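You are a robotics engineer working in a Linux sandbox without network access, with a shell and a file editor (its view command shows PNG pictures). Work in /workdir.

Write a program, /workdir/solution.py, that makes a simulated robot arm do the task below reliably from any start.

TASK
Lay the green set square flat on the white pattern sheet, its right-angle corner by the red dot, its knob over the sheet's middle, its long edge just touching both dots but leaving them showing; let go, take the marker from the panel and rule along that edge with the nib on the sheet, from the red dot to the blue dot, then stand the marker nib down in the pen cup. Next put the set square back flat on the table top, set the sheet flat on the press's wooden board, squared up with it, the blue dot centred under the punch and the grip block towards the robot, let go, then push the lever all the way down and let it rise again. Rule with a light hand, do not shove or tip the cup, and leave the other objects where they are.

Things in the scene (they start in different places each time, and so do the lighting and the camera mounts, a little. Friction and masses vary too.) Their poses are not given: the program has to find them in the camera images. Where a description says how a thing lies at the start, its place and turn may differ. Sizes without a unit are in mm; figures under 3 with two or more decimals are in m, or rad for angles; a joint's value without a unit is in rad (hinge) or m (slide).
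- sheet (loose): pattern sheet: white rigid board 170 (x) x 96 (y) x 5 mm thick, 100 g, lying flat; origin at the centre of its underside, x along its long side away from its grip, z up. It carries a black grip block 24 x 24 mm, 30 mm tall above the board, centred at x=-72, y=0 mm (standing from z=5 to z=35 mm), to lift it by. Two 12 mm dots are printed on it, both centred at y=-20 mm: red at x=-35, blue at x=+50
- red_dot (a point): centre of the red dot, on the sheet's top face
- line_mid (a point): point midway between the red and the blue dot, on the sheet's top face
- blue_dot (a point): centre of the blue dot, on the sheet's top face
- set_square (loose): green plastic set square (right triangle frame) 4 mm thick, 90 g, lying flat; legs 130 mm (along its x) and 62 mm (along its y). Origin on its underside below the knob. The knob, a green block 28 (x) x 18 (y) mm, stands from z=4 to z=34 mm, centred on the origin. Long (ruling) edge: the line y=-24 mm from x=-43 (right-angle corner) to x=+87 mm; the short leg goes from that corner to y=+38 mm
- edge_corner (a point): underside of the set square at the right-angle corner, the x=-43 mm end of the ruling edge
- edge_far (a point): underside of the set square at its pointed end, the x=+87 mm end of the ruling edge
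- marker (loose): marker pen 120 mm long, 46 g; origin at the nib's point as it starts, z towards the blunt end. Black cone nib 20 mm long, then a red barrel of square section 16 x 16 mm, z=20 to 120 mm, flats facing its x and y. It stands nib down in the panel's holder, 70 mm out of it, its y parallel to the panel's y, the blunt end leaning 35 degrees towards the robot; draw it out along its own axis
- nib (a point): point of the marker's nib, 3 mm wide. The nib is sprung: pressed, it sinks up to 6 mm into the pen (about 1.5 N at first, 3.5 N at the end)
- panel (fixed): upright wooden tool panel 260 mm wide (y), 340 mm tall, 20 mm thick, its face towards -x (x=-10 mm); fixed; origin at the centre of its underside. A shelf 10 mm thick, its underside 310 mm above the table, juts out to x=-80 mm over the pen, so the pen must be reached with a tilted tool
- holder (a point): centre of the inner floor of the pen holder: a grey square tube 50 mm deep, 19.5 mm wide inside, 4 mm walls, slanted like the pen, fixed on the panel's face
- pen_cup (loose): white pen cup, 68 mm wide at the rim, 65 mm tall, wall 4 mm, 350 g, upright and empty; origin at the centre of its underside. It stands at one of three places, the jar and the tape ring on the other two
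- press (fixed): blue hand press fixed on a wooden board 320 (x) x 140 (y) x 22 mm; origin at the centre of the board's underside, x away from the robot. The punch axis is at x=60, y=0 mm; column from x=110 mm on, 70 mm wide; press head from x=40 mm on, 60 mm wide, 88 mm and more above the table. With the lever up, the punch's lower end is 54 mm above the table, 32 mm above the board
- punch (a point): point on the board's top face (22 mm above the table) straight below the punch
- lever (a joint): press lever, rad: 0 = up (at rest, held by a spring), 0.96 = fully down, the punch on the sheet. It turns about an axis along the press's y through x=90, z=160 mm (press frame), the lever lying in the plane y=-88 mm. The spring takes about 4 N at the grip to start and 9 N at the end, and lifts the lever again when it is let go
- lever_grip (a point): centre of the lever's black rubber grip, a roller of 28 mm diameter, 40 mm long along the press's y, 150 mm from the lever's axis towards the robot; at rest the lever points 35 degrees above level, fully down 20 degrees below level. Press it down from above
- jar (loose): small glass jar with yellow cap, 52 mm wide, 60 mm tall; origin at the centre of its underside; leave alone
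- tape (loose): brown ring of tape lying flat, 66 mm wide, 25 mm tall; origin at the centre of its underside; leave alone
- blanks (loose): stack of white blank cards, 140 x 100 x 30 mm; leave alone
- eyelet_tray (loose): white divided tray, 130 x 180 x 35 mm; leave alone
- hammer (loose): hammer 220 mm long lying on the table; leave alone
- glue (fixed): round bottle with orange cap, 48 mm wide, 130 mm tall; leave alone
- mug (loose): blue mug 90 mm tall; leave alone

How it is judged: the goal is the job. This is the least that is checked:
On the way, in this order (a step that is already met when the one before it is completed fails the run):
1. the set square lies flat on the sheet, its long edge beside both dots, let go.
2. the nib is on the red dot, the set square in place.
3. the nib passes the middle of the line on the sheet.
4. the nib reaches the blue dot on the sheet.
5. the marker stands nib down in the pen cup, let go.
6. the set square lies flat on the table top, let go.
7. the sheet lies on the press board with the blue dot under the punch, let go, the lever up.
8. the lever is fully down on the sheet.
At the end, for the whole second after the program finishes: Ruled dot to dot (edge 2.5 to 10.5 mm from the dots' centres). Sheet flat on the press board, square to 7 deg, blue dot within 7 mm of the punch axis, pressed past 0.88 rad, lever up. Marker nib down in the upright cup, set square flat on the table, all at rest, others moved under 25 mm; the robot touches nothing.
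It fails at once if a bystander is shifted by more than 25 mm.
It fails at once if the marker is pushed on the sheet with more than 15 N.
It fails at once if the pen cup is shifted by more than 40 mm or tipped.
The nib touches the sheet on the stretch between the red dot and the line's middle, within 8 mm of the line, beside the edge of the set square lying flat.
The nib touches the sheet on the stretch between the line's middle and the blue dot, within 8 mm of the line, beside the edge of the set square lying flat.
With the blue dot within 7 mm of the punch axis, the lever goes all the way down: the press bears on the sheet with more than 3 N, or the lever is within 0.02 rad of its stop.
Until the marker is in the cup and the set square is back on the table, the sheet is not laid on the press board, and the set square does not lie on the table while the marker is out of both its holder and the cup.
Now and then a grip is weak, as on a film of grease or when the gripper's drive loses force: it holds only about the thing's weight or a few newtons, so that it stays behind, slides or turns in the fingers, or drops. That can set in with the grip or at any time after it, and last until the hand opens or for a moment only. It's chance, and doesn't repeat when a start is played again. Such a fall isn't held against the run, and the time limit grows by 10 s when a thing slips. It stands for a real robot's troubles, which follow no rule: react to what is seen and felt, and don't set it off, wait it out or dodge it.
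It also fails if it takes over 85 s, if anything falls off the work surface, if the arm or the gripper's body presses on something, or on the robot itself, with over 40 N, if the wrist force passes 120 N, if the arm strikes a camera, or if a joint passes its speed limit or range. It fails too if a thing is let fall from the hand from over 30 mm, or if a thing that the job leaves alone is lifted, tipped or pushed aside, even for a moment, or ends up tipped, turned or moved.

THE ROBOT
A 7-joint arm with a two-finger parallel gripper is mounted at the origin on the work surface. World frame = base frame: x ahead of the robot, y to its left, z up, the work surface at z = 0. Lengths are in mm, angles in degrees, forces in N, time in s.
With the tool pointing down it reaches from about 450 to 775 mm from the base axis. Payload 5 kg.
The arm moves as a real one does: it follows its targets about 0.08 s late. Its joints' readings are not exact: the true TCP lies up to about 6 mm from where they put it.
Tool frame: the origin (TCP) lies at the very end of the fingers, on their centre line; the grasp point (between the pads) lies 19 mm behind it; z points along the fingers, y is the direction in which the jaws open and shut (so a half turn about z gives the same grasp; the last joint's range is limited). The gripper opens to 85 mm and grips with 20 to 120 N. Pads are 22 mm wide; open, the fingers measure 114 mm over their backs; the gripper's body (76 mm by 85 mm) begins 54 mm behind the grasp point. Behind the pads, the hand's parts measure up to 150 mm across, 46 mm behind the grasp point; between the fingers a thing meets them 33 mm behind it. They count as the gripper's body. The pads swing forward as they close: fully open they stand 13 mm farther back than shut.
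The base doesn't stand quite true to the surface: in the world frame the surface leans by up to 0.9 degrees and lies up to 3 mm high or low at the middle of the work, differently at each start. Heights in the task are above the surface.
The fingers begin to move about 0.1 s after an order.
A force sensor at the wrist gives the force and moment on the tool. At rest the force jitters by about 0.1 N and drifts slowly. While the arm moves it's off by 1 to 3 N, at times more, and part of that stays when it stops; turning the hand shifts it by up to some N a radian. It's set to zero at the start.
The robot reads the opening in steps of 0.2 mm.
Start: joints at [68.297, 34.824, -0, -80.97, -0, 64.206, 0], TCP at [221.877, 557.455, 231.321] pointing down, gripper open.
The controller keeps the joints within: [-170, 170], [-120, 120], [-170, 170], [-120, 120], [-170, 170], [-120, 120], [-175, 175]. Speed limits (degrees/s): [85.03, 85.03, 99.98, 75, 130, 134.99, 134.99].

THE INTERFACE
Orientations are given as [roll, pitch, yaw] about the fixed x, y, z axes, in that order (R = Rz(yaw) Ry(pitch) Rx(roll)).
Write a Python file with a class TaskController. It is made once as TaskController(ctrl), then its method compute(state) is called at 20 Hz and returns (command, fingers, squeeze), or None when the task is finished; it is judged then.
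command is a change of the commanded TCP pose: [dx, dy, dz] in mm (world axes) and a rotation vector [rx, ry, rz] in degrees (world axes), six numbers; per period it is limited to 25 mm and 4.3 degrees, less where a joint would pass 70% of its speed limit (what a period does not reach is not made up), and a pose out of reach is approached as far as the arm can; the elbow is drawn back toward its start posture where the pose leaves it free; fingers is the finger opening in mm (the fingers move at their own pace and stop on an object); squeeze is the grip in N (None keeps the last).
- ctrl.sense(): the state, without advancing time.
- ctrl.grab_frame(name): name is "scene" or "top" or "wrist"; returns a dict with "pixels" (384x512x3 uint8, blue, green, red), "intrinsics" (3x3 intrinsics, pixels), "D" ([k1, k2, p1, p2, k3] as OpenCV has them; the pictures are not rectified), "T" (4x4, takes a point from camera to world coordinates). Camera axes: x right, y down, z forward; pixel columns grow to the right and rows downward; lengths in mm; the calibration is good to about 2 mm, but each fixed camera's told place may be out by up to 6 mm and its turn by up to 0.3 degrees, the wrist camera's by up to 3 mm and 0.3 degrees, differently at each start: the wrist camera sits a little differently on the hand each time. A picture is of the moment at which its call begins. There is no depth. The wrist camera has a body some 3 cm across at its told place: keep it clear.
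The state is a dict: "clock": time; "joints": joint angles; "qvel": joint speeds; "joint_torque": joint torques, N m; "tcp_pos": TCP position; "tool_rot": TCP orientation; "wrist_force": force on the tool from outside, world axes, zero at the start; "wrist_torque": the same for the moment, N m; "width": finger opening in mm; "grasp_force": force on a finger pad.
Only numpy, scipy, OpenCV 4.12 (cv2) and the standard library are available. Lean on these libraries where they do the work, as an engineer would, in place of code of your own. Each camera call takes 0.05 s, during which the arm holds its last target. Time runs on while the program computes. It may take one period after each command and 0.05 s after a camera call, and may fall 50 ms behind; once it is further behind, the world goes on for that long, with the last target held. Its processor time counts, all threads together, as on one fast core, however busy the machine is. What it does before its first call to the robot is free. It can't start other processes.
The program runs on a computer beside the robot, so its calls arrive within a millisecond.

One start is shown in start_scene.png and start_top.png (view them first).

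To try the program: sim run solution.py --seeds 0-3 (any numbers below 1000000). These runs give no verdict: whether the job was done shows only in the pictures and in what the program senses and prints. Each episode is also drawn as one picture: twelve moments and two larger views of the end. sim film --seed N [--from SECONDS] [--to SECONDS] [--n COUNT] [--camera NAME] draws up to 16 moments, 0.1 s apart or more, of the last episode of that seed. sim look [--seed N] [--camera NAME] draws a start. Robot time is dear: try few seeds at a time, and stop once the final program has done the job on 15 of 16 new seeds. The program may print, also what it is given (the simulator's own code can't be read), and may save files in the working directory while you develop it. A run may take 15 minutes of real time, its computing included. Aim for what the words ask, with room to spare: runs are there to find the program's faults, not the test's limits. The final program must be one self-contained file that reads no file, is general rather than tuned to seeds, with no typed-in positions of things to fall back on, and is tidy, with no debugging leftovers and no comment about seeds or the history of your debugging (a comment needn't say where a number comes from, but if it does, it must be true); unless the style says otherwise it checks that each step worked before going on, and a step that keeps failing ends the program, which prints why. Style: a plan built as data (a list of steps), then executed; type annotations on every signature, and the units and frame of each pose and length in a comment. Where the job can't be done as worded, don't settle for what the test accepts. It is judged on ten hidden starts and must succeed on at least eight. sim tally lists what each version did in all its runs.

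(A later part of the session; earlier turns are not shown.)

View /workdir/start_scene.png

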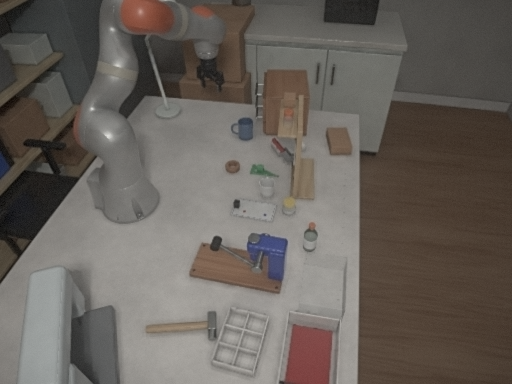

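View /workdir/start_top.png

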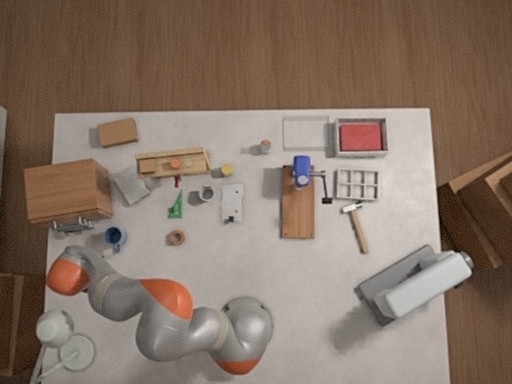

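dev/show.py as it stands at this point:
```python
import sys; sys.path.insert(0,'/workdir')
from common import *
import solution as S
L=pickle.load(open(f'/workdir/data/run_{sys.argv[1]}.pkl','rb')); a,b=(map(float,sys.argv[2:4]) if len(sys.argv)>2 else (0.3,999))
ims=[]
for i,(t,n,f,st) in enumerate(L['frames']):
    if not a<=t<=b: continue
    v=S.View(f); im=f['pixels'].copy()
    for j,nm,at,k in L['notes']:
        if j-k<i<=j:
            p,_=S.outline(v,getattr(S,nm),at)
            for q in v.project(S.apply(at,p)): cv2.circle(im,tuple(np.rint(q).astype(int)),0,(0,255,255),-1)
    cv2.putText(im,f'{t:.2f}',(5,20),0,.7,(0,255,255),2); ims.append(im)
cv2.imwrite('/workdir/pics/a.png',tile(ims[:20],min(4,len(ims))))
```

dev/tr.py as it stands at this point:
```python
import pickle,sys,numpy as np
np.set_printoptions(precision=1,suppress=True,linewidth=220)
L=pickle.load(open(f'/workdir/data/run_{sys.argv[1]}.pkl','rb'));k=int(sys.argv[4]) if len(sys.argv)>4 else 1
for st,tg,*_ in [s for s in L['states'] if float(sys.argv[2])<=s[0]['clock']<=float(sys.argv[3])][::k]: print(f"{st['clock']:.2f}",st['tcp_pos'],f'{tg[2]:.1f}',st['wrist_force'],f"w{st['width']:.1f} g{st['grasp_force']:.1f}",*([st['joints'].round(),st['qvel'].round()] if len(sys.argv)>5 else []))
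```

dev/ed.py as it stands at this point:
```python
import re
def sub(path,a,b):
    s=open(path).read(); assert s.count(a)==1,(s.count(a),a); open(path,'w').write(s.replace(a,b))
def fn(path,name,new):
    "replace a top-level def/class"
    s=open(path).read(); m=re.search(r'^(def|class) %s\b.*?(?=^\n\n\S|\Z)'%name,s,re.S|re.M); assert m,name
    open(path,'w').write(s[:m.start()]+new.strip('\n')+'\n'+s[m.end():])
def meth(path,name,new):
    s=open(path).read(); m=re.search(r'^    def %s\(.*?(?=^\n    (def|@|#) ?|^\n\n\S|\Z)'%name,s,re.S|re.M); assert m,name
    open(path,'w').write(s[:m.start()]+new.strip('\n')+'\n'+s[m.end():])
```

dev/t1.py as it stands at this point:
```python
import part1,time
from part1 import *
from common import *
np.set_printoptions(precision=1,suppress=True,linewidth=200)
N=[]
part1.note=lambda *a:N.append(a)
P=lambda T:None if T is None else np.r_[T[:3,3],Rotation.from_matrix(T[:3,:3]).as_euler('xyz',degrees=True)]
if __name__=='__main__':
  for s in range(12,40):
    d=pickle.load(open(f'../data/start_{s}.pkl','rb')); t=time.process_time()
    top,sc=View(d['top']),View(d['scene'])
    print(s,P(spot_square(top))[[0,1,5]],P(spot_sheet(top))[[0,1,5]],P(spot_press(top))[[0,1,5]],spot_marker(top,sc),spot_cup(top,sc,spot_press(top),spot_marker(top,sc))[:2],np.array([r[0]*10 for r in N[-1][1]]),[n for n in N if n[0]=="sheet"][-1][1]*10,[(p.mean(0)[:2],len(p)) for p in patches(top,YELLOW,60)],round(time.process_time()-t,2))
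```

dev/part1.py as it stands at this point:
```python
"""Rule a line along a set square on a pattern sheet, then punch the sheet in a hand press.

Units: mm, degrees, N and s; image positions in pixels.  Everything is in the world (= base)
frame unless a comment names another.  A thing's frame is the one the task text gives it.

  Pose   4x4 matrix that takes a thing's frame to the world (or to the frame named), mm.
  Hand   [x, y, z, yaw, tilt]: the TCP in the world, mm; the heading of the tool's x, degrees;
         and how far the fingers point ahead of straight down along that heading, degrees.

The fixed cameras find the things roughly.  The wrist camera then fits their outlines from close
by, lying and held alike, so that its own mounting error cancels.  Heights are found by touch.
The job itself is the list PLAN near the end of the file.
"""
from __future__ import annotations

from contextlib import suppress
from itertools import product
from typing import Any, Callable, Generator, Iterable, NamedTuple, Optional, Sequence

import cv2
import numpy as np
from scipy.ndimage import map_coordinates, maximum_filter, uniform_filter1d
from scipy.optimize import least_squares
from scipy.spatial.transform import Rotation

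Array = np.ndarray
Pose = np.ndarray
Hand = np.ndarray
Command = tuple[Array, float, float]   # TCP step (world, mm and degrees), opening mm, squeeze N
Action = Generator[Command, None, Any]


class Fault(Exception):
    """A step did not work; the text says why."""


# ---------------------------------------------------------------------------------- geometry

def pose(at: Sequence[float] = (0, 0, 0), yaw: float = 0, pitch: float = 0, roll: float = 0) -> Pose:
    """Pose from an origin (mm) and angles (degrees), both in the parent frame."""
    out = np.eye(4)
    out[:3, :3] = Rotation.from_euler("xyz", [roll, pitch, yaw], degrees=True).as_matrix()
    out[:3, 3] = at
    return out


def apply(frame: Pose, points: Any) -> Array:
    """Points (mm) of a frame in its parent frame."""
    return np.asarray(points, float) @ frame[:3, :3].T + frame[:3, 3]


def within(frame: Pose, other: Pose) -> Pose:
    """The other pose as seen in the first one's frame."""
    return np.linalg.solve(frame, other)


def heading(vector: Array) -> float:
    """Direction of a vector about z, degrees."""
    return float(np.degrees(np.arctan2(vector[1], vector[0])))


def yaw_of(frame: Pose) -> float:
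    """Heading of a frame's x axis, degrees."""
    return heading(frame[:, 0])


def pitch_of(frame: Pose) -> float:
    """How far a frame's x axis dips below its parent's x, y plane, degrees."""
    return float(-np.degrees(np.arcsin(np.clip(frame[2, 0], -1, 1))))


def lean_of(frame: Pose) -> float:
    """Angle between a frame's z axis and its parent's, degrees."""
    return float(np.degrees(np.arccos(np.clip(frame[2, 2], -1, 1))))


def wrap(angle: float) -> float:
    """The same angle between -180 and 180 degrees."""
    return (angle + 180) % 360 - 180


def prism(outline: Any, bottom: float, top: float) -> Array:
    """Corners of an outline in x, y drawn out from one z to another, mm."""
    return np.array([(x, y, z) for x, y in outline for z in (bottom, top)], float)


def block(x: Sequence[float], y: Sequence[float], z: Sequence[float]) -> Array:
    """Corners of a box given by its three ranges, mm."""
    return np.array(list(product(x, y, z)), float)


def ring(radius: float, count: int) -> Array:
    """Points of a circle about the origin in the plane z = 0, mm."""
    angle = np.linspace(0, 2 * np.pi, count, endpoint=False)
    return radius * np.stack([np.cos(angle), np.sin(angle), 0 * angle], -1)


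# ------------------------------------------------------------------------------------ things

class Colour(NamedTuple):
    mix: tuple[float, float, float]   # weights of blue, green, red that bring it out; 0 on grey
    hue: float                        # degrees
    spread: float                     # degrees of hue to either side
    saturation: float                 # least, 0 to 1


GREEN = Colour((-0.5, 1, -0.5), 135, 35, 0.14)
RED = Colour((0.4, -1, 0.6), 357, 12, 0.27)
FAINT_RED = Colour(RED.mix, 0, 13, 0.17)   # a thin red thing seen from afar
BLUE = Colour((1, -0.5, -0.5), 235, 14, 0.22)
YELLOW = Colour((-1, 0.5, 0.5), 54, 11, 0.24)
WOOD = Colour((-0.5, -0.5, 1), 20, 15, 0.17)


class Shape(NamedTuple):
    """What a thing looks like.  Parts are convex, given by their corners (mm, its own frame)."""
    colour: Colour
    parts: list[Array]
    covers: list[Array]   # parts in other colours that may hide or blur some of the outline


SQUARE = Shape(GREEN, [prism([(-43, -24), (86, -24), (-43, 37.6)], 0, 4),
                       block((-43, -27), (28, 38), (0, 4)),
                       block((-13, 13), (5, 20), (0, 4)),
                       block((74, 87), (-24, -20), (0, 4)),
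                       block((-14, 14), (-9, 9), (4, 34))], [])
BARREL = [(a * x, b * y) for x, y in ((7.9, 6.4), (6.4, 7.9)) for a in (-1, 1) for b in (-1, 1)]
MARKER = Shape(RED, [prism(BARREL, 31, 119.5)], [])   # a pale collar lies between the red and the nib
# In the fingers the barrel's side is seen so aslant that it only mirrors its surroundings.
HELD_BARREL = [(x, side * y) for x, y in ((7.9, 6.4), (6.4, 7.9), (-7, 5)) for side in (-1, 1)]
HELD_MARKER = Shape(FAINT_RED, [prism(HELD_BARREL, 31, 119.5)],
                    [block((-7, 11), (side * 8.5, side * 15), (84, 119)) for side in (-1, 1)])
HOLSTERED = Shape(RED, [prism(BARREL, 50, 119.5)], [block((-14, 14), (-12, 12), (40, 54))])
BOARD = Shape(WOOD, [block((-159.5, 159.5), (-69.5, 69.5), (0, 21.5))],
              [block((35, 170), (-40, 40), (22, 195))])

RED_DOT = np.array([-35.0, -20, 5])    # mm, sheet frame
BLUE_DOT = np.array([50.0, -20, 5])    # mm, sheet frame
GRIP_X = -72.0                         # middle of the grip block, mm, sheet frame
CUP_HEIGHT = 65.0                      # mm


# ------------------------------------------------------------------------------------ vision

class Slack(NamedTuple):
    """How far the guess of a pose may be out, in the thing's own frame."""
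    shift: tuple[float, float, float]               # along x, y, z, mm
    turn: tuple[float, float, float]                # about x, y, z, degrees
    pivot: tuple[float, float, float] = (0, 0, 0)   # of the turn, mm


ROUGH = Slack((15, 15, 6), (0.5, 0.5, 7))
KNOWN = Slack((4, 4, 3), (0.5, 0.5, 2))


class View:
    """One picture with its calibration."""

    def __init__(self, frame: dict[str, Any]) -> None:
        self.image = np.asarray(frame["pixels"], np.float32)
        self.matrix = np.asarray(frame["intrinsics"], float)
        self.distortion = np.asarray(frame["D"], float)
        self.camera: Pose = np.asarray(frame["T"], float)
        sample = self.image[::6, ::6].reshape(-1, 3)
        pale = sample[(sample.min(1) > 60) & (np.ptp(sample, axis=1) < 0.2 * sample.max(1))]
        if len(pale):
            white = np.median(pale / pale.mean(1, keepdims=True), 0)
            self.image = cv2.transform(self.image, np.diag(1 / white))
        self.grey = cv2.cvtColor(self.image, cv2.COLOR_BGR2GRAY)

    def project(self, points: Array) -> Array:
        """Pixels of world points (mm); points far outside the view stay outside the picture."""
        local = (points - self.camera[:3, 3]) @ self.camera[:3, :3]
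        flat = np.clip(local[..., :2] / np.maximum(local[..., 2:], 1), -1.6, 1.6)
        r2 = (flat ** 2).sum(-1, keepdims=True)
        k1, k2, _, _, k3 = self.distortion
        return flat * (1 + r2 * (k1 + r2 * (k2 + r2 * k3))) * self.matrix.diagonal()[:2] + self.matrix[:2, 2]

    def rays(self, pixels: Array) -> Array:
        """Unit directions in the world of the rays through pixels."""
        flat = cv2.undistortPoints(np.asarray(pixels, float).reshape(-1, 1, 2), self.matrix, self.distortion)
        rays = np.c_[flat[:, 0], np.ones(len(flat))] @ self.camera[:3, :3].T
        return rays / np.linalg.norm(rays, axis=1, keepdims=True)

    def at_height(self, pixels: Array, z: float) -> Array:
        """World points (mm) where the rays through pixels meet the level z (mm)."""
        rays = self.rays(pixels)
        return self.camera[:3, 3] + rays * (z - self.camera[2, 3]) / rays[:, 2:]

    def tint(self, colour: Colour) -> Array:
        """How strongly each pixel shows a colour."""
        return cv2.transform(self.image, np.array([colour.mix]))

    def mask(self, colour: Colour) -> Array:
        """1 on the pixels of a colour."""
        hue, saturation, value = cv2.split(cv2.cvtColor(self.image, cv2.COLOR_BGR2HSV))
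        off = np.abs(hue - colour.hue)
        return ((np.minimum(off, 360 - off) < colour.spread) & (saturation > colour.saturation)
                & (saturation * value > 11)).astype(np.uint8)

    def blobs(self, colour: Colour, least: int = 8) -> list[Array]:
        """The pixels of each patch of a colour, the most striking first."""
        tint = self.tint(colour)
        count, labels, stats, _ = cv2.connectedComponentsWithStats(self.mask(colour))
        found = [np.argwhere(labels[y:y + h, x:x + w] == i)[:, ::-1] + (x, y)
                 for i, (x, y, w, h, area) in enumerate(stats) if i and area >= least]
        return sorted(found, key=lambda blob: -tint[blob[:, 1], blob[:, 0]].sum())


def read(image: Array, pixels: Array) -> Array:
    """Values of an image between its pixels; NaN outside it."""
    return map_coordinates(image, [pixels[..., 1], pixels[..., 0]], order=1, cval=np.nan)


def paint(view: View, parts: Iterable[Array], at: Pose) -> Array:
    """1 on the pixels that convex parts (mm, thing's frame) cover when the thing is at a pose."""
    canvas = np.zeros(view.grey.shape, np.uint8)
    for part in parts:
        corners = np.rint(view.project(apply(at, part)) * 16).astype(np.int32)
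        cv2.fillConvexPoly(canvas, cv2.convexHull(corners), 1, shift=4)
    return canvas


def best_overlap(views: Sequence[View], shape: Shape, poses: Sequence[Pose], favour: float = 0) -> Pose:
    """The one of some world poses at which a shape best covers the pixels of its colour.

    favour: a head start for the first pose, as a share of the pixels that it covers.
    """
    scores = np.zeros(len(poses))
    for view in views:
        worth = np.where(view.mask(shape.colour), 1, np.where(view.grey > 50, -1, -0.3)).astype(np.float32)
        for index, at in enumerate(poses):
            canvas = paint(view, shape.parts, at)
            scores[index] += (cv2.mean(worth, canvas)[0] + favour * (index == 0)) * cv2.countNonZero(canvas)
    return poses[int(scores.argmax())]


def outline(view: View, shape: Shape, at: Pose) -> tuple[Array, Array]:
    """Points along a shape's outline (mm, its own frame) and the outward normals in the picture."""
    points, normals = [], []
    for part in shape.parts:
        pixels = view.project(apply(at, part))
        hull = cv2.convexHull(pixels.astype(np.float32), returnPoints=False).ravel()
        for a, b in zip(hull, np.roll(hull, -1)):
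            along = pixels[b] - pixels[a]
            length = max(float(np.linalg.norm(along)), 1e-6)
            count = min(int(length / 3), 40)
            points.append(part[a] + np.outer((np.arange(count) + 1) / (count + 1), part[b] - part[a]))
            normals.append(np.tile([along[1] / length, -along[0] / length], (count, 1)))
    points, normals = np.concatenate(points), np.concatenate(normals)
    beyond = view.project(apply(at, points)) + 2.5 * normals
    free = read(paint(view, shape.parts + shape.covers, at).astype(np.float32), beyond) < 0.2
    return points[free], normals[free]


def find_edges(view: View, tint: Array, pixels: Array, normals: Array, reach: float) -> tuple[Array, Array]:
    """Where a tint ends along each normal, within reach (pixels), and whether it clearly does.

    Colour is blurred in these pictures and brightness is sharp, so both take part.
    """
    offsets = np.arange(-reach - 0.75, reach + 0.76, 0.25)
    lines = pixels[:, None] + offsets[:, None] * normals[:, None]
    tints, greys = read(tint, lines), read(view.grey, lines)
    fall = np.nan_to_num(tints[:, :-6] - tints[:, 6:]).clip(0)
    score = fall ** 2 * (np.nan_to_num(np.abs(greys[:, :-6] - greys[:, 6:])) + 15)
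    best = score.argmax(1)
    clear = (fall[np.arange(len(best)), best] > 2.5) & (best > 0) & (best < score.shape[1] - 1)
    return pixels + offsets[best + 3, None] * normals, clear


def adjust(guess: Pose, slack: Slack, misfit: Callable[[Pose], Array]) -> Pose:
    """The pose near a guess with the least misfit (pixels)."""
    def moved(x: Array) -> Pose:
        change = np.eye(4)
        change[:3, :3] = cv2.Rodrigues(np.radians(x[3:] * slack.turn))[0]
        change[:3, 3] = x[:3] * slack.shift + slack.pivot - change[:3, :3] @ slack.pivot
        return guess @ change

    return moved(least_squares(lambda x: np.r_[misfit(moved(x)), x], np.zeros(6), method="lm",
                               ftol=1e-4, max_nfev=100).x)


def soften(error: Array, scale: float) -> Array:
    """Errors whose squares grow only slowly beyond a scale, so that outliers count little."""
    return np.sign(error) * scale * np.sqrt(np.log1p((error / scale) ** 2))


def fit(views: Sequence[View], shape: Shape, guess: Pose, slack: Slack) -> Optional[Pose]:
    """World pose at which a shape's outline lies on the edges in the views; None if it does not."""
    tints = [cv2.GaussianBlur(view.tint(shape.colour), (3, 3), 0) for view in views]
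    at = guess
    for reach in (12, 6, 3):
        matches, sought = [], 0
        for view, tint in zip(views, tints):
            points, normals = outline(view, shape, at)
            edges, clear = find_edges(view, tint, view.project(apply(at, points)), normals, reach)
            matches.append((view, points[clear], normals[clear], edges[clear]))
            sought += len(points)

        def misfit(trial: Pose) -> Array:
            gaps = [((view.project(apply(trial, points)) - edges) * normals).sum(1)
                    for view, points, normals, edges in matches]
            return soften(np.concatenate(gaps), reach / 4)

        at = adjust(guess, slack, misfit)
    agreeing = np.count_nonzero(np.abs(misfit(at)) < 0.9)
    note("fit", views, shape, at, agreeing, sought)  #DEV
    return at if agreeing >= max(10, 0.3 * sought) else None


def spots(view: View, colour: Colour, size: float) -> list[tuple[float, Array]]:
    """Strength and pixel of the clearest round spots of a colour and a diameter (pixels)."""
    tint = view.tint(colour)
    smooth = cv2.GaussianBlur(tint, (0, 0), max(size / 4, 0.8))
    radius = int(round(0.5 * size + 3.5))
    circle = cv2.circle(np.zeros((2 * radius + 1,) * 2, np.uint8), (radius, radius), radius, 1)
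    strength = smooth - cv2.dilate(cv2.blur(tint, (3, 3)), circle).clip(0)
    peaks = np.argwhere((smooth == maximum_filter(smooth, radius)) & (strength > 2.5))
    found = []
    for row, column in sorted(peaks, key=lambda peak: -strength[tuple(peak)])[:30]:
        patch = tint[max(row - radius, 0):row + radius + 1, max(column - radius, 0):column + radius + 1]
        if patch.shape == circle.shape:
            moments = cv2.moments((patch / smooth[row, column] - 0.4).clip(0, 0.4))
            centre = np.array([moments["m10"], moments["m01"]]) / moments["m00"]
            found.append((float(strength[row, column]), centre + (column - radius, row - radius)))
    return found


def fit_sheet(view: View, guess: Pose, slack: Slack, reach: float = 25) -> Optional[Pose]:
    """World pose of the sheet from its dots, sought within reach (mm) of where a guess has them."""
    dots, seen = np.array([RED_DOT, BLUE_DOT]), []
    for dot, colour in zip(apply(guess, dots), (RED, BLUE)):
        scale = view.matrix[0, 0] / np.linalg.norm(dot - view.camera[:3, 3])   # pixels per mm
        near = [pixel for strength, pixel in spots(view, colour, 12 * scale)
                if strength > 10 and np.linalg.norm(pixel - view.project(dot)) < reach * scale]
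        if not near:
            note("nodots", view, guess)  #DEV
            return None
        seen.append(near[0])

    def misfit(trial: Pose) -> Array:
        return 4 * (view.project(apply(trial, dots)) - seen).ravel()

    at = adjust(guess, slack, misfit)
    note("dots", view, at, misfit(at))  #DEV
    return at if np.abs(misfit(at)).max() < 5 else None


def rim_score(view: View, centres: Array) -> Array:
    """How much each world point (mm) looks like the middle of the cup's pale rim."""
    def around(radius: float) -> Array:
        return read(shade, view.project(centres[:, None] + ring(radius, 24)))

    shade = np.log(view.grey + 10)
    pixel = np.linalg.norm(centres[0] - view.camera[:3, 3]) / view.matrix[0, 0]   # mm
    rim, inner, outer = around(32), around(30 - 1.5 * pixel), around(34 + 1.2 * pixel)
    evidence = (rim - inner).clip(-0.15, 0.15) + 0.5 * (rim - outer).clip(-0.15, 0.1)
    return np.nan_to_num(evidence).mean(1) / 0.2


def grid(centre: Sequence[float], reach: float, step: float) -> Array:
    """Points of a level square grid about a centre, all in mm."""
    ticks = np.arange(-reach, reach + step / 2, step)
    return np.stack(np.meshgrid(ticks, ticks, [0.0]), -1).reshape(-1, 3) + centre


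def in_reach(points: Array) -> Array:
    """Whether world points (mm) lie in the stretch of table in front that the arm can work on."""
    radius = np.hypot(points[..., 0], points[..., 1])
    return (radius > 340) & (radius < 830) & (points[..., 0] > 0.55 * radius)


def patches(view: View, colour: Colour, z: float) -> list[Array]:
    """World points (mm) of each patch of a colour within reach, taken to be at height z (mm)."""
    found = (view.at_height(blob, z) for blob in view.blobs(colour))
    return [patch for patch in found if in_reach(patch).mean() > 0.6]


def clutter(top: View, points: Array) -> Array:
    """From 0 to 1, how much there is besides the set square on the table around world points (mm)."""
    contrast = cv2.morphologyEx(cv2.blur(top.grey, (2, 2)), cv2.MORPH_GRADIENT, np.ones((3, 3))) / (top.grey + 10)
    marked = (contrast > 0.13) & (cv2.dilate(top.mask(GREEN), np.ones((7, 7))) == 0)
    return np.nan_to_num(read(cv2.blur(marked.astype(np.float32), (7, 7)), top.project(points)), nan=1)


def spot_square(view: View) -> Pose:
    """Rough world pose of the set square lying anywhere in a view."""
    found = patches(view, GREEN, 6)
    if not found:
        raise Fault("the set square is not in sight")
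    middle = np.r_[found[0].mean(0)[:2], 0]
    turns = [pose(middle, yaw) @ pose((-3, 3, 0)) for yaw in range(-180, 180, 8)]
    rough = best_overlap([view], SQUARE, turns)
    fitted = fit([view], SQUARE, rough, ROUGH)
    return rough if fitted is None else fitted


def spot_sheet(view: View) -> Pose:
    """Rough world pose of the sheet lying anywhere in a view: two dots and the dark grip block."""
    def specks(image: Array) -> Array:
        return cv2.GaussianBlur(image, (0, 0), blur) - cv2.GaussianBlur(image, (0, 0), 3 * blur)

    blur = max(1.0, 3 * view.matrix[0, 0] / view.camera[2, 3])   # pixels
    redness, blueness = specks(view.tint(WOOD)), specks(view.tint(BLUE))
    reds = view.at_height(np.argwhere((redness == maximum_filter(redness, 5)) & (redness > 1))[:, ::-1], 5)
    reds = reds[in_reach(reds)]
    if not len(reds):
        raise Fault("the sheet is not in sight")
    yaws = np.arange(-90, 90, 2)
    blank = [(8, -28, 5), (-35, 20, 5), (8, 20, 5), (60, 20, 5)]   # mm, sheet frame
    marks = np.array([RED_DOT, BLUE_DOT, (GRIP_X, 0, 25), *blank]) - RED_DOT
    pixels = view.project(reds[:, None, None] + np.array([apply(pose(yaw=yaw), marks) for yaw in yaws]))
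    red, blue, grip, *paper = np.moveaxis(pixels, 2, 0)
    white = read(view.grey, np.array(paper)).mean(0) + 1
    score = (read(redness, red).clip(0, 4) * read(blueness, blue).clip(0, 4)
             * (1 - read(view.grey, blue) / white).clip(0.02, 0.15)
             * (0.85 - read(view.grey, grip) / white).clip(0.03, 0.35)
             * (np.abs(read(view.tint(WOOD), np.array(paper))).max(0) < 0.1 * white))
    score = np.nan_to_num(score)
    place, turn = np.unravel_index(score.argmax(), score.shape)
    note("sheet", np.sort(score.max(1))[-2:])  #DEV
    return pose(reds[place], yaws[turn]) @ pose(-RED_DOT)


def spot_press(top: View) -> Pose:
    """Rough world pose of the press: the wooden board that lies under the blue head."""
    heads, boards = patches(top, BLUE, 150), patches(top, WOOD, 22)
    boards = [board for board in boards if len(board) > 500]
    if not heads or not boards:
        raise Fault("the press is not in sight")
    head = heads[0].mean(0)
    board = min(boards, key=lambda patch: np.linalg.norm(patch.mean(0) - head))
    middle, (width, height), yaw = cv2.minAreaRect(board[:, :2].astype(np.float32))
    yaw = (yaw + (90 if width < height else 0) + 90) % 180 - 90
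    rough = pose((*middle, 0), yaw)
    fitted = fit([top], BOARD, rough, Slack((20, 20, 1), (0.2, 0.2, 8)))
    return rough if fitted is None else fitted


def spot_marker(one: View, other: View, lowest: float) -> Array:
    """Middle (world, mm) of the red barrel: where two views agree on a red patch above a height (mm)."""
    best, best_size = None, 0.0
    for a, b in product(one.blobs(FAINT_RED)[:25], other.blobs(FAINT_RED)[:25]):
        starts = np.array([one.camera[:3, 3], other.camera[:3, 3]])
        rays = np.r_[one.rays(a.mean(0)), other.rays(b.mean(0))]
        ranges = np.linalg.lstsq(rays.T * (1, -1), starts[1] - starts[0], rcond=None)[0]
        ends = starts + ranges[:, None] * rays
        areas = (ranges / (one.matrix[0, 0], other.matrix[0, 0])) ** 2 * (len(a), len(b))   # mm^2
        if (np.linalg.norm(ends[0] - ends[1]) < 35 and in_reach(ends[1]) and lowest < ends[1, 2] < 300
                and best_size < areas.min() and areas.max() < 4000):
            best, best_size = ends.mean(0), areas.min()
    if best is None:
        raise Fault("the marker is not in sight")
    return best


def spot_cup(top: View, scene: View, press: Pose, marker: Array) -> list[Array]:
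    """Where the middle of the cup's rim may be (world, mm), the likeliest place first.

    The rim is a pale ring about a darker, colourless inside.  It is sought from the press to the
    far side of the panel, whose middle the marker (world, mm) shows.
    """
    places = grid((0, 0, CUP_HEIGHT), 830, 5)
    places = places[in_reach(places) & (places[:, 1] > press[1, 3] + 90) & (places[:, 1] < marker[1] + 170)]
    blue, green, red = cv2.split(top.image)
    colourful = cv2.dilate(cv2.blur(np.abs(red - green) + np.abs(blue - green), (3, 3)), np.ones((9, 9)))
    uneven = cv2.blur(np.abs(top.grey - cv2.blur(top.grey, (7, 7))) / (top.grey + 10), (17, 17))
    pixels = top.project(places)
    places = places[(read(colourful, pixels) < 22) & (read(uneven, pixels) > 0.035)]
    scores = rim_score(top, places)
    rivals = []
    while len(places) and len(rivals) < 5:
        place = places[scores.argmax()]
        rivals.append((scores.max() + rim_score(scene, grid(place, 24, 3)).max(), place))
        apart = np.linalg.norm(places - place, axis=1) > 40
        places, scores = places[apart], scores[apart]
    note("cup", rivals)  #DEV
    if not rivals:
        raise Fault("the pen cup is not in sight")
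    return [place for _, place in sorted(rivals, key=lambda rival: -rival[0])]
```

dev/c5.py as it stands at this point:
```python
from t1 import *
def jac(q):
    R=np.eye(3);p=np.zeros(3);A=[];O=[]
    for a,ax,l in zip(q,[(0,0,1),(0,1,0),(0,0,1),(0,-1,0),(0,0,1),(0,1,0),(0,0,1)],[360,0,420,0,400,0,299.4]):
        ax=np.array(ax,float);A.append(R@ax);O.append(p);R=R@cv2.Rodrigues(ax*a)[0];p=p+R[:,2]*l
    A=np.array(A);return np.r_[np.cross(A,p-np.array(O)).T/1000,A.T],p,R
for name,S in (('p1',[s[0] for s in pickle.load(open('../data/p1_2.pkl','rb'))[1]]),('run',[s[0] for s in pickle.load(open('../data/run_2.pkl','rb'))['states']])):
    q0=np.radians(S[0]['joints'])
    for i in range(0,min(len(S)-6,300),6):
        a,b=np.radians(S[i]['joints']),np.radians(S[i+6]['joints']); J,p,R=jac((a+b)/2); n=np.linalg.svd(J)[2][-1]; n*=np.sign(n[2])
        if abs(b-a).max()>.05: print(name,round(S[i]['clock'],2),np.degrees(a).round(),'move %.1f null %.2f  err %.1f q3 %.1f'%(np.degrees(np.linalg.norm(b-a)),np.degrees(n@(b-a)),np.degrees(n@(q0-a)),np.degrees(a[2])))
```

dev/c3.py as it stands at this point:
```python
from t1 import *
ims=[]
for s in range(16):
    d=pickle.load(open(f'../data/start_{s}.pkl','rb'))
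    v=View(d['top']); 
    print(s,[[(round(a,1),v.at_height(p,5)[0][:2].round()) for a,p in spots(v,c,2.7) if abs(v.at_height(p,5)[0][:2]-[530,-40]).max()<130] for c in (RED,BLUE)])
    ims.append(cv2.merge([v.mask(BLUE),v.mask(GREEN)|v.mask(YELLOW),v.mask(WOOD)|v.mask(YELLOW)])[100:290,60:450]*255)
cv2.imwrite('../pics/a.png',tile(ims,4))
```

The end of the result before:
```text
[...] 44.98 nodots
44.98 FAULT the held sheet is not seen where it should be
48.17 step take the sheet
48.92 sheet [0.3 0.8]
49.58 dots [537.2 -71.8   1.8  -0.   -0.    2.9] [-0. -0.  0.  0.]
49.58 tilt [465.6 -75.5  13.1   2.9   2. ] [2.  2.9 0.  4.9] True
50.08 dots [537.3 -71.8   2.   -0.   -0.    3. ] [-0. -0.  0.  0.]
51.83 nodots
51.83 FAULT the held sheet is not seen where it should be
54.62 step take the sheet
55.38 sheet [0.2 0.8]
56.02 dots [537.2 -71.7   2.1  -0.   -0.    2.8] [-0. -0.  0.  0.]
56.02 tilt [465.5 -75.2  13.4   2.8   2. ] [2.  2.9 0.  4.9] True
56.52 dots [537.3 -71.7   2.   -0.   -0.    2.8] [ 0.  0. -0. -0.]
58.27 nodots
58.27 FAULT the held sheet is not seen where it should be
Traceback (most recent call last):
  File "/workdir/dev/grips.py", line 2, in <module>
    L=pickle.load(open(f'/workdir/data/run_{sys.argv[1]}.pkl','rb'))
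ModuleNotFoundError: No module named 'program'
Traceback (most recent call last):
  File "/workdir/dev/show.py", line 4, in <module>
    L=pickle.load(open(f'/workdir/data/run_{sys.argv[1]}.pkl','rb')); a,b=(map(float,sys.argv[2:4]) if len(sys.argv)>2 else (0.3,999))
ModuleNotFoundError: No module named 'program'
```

```bash
cd /workdir/dev; echo "class Fault(Exception): pass" > program.py; python3 show.py 2 13 43; python3 tr.py 2 40.3 41.2
```

View /workdir/pics/a.png

```text
40.33 [466.8 -75.6  25. ] 23.8 [-0.7 -0.3 -0.2] w22.0 g93.1
40.38 [466.8 -75.6  24.1] 22.9 [-0.9 -0.4  1.7] w22.0 g93.4
40.42 [466.9 -75.6  23.2] 22.0 [-1.4 -0.6  3.4] w22.0 g93.6
40.48 [466.9 -75.6  22.3] 21.1 [-2.5 -1.   4.9] w22.0 g93.9
40.52 [467.  -75.6  21.5] 20.2 [-3.2 -0.9  6.4] w22.0 g94.1
40.58 [467.1 -75.6  20.6] 19.3 [-3.3 -1.1  7.9] w22.0 g94.3
40.62 [467.  -75.6  20. ] 20.6 [-3.3 -0.9  7.9] w22.0 g94.5
40.67 [467.  -75.6  20.4] 20.6 [-2.8 -0.8  8.2] w22.0 g94.4
40.73 [467.1 -75.6  20.7] 20.6 [-2.7 -0.9  7.6] w22.0 g94.3
40.77 [467.  -75.6  20.7] 20.6 [-0.7 -0.3  0.1] w28.0 g0.0
40.83 [466.9 -75.6  20.7] 20.6 [-0.7 -0.2 -0.1] w35.4 g0.0
40.88 [466.8 -75.6  20.6] 20.6 [-0.7 -0.3 -0. ] w42.7 g0.0
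40.92 [466.8 -75.6  21. ] 23.3 [ 0.   0.1 -1.8] w44.0 g0.0
40.98 [466.5 -75.6  23. ] 28.6 [-0.5 -0.6 -1.9] w44.0 g0.0
41.02 [466.3 -75.5  27.5] 36.6 [-0.7  0.2 -2.7] w44.0 g0.0
41.08 [466.1 -75.5  34.4] 44.6 [-0.2 -0.8 -1.4] w44.0 g0.0
41.12 [466.  -75.6  42.1] 52.6 [-0.1  0.1 -0.2] w44.0 g0.0
41.17 [465.8 -75.6  49.8] 57.9 [-2.1  0.   1.4] w44.0 g0.0
```

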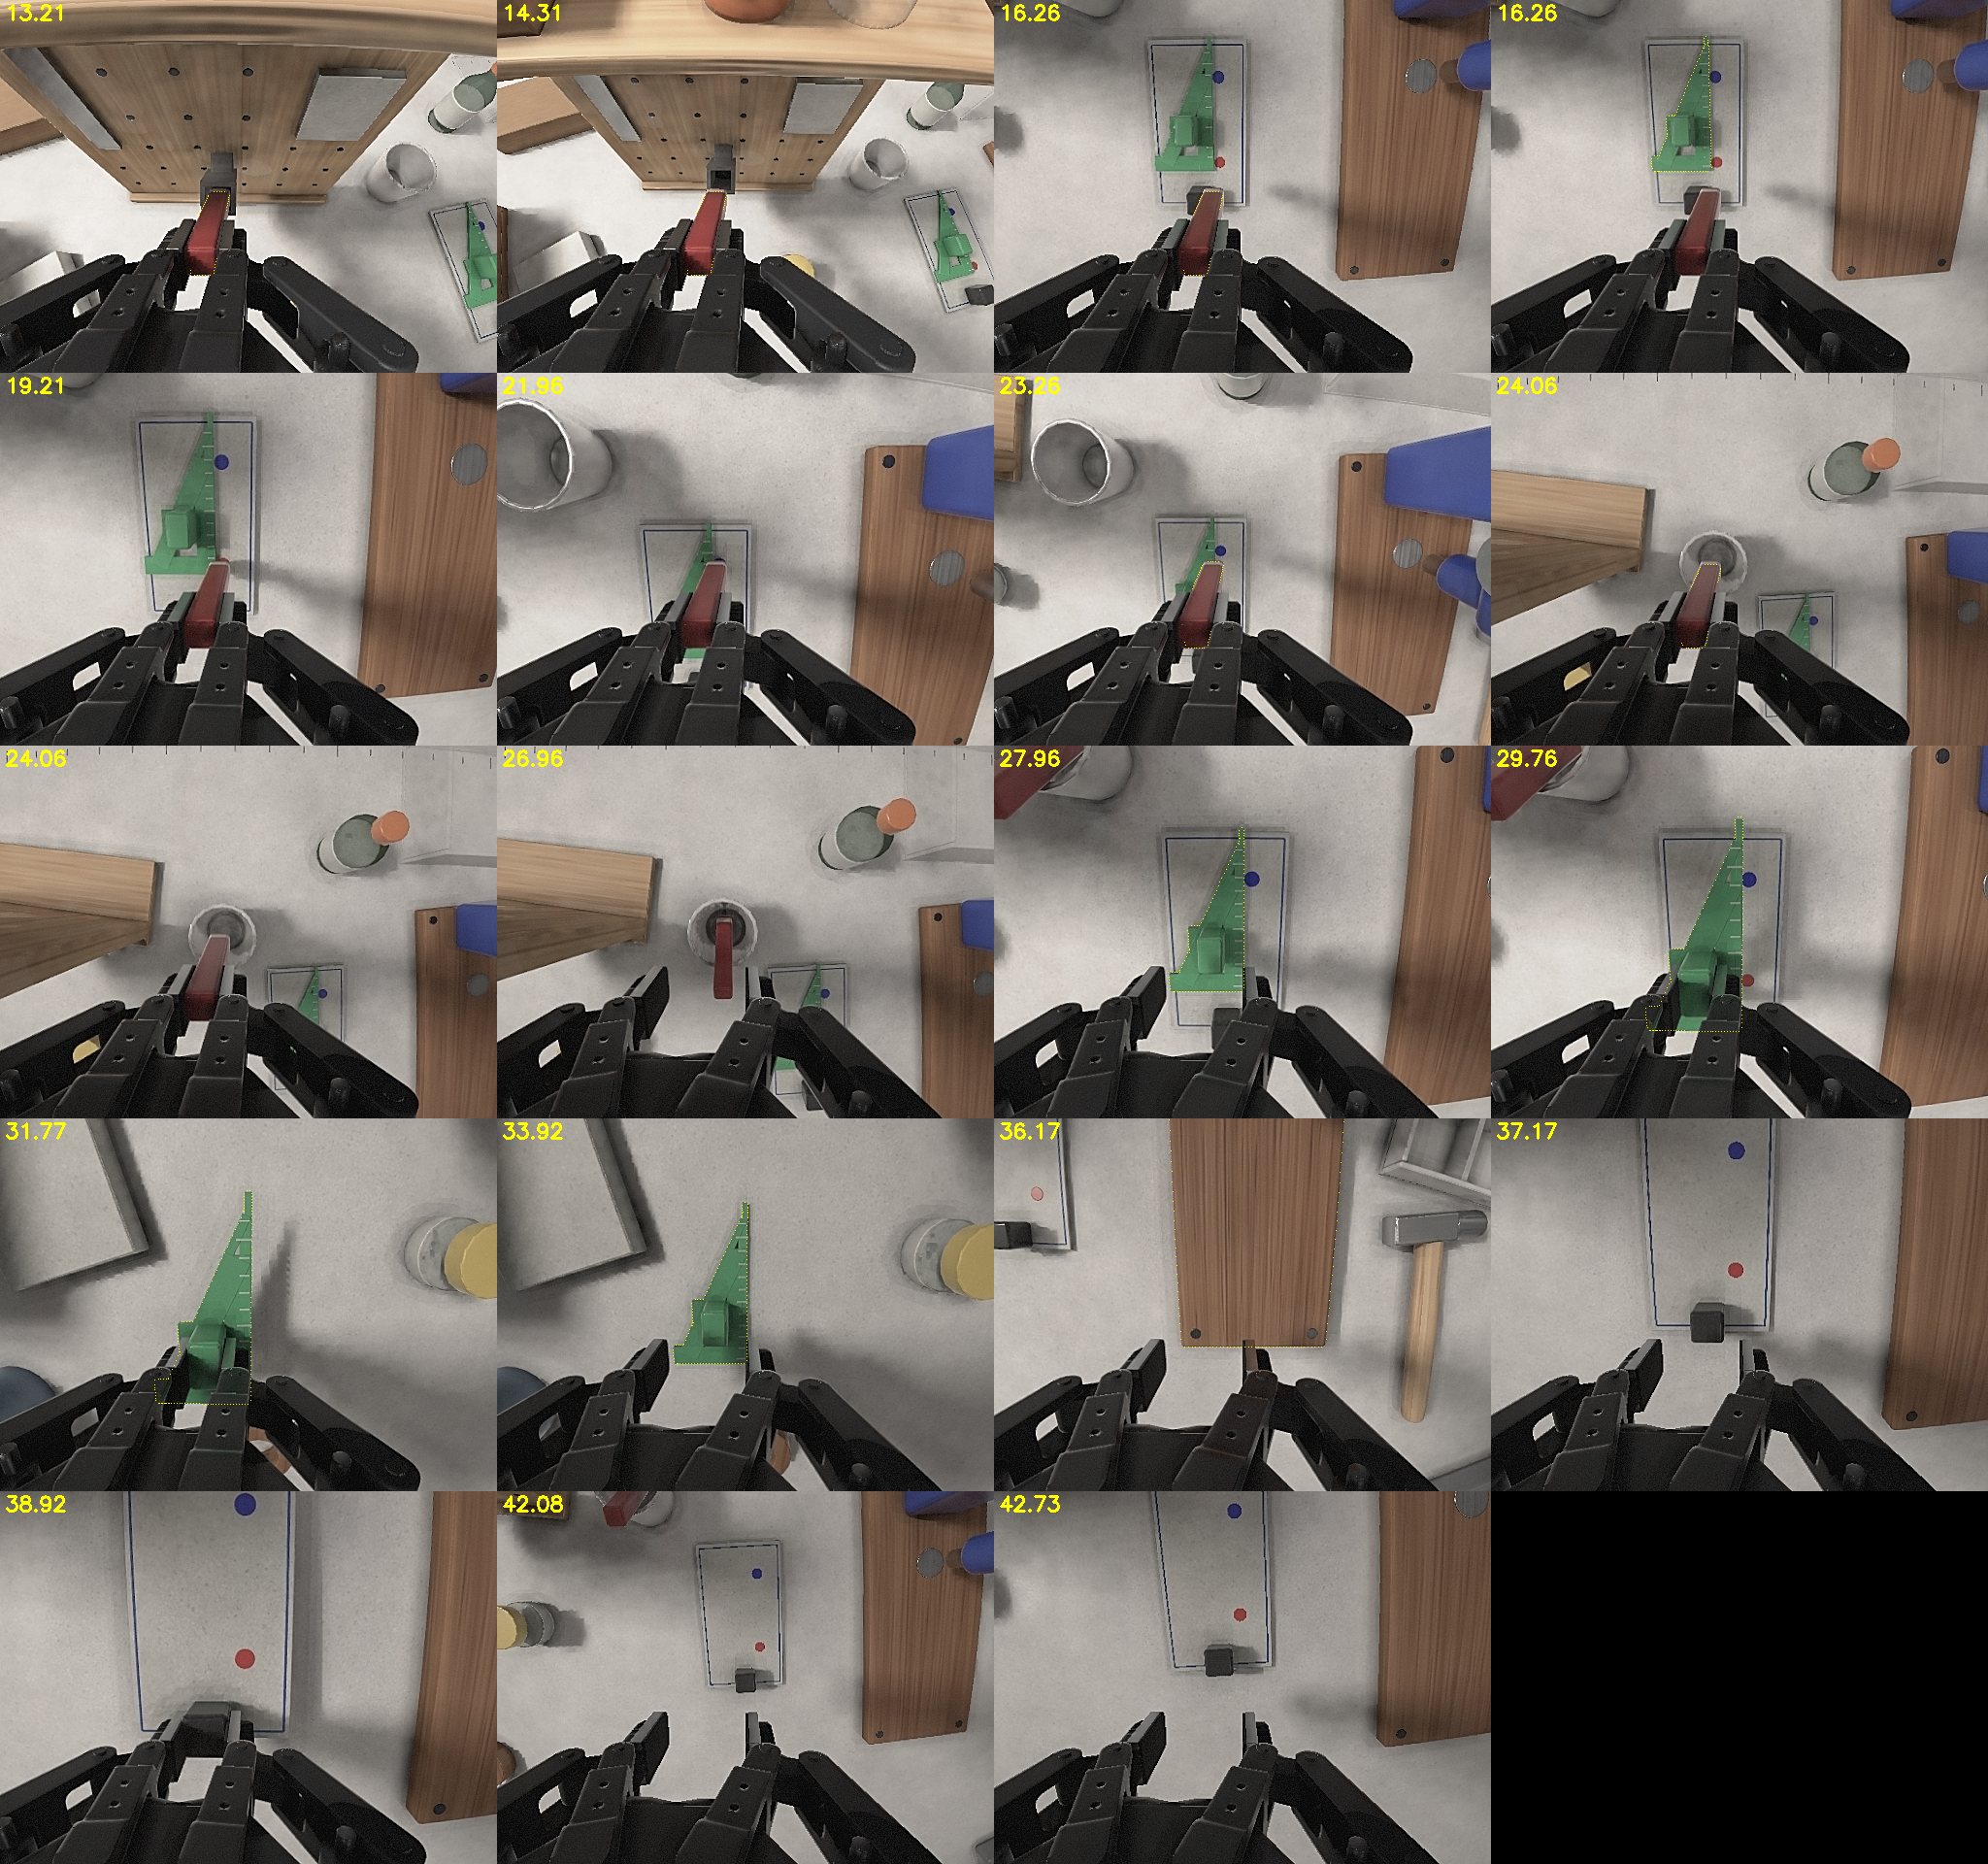

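```bash
cd /workdir/dev; python3 - <<'E'
from ed import *
p='part1.py'
fn(p,'fit_sheet','''
def find_border(view: View, sheet: Pose, reach: float) -> tuple[Array, Array, Array]:
    """Points (mm, sheet frame) of the printed border's long sides, their normals and where they are seen.

    reach: how far from where a world pose of the sheet has them they are sought, pixels.
    """
    points = np.array([(x, side * BORDER_Y, 5) for x in np.linspace(-70, 74, 19) for side in (-1, 1)])
    pixels = view.project(apply(sheet, points))
    normals = (view.project(apply(sheet, points + (1, 0, 0))) - pixels)[:, ::-1] * (1, -1)
    normals /= np.linalg.norm(normals, axis=1, keepdims=True) + 1e-9
    offsets = np.arange(-reach - 3, reach + 3.01, 0.25)
    greys = uniform_filter1d(np.nan_to_num(read(view.grey, pixels[:, None] + offsets[:, None] * normals[:, None])), 7)
    beside = np.minimum(greys[:, :-24], greys[:, 24:])
    depth = (beside - greys[:, 12:-12]) / (beside + 30)
    clear = depth.max(1) > 0.2
    return points[clear], normals[clear], (pixels + offsets[depth.argmax(1) + 12, None] * normals)[clear]


def fit_sheet(view: View, guess: Pose, slack: Slack) -> Optional[Pose]:
    """World pose of the sheet near a guess, from its dots and border; None if they are not there.

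    The blue dot may be missing if it lies at or beyond the top of the picture.
    """
    dots, seen = [], []
    for dot, colour in ((RED_DOT, RED), (BLUE_DOT, BLUE)):
        point = apply(guess, dot)
        scale = view.matrix[0, 0] / ((point - view.camera[:3, 3]) @ view.camera[:3, 2])   # pixels per mm
        near = [pixel for pixel in spots(view, colour, 12 * scale)
                if np.linalg.norm(pixel - view.project(point)) < 28 * scale]
        if near:
            dots.append(dot)
            seen.append(near[0])
        elif colour is RED or view.project(point)[1] > 35:
            note("nodots", view, guess)  #DEV
            return None

    def dot_gaps(trial: Pose) -> Array:
        return (view.project(apply(trial, dots)) - seen).ravel()

    def misfit(trial: Pose) -> Array:
        gaps = ((view.project(apply(trial, points)) - found) * normals).sum(1)
        return np.r_[4 * dot_gaps(trial), soften(gaps, reach / 4)]

    at = adjust(guess, slack, lambda trial: 4 * dot_gaps(trial))
    for reach in (16, 4):
        points, normals, found = find_border(view, at, reach)
        at = adjust(guess, slack, misfit)
    note("dots", view, at, np.r_[dot_gaps(at), len(points), np.abs(misfit(at)).mean()])  #DEV
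    return at if np.abs(dot_gaps(at)).max() < 2 and (len(dots) == 2 or len(points) > 10) else None
''')
sub(p,"GRIP_X = -72.0","BORDER_Y = 43.6                        # the blue line printed along each long side, mm, sheet frame\nGRIP_X = -72.0")
sub(p,"-> list[tuple[float, Array]]:\n    \"\"\"Strength and pixel of the clearest round spots of a colour and a diameter (pixels).","-> list[Array]:\n    \"\"\"Centres of the round spots of a colour and a diameter (pixels), the clearest first.")
sub(p,"(strength > 2.5)","(strength > 8)")
sub(p,"found.append((float(strength[row, column]), centre + (column - radius, row - radius)))","found.append(centre + (column - radius, row - radius))")
E
cat > c6.py <<'E'
from t1 import *
np.set_printoptions(precision=2)
L=pickle.load(open('../data/run_2.pkl','rb'))
F={round(f[0],2):f for f in L['frames']}
g=pose((538.4,-71.6,2),3.2); v=View(F[37.17][2])
pts,n,f=find_border(v,g,6); q=apply(np.linalg.inv(g),v.at_height(f,7)); print(q[pts[:,1]>0,1],q[pts[:,1]<0,1])
for t in (38.92,44.98,51.83):
    v=View(F[t][2]); a=fit_sheet(v,pose((0,0,31))@g,Slack((1.5,3,4),(.2,6,1.5),(-72,0,23))); print(P(a),N[-1][3],apply(a,(-72,0,11))-F[t][3]['tcp_pos'])
print([(round(s[0]['clock'],2),s[0]['wrist_force'].round()) for s in L['states'] if np.linalg.norm(s[0]['wrist_force'])>17])
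z=lambda im,x,y,n:cv2.resize(im[y:y+n,x:x+n],(440,440),interpolation=cv2.INTER_CUBIC)
cv2.imwrite('../pics/a.png',tile([z(F[t][2]['pixels'],170,175,110) for t in (16.26,19.21,21.96,23.26)],4))
E
python3 c6.py
```

View /workdir/pics/a.png

```text
[43.99 44.38 43.79 43.98 44.17 44.17 43.79 43.97 44.15 44.33 43.96 43.96 43.96 44.13 44.31 44.3  43.95 44.3 ] [-44.18 -43.79 -43.6  -44.17 -43.97 -43.6  -44.15 -43.97 -43.96 -43.96 -43.96 -44.13 -43.95 -43.95 -43.95 -43.94 -44.11 -43.94]
[536.99 -71.93  28.05  -0.05   3.32   2.91] [ 0.21  0.   32.    0.16] [-1.06  0.01 -1.22]
[538.19 -71.9   33.91  -0.04  -0.36   2.79] [ 0.2  -0.   32.    0.15] [-0.    0.34  0.05]
[537.72 -71.85  33.88  -0.04  -0.36   2.69] [ 0.21 -0.01 32.    0.17] [0.01 0.32 0.03]
[(3.71, array([-7., -3., 22.])), (29.01, array([-7.,  1., 22.])), (38.17, array([-5., -1., 28.])), (38.23, array([-5., -1., 18.])), (38.27, array([-5., -1., 19.])), (38.33, array([-5., -1., 19.])), (44.23, array([-5., -1., 28.])), (44.27, array([-4., -0., 18.])), (44.33, array([-5., -0., 19.])), (44.38, array([-5., -0., 19.])), (47.42, array([-10.,  -2.,  52.])), (47.48, array([-12.,  -1.,  57.])), (51.08, array([-5., -0., 29.])), (51.12, array([-4., -0., 18.])), (51.17, array([-5., -0., 19.])), (51.23, array([-5., -0., 19.])), (53.88, array([-14.,   1.,  62.])), (53.92, array([-16.,   1.,  65.])), (53.98, array([-6., -1., 18.])), (57.52, array([-5., -1., 29.])), (57.58, array([-5., -0., 19.])), (57.62, array([-5., -0., 19.])), (57.67, array([-5., -0., 19.]))]
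```

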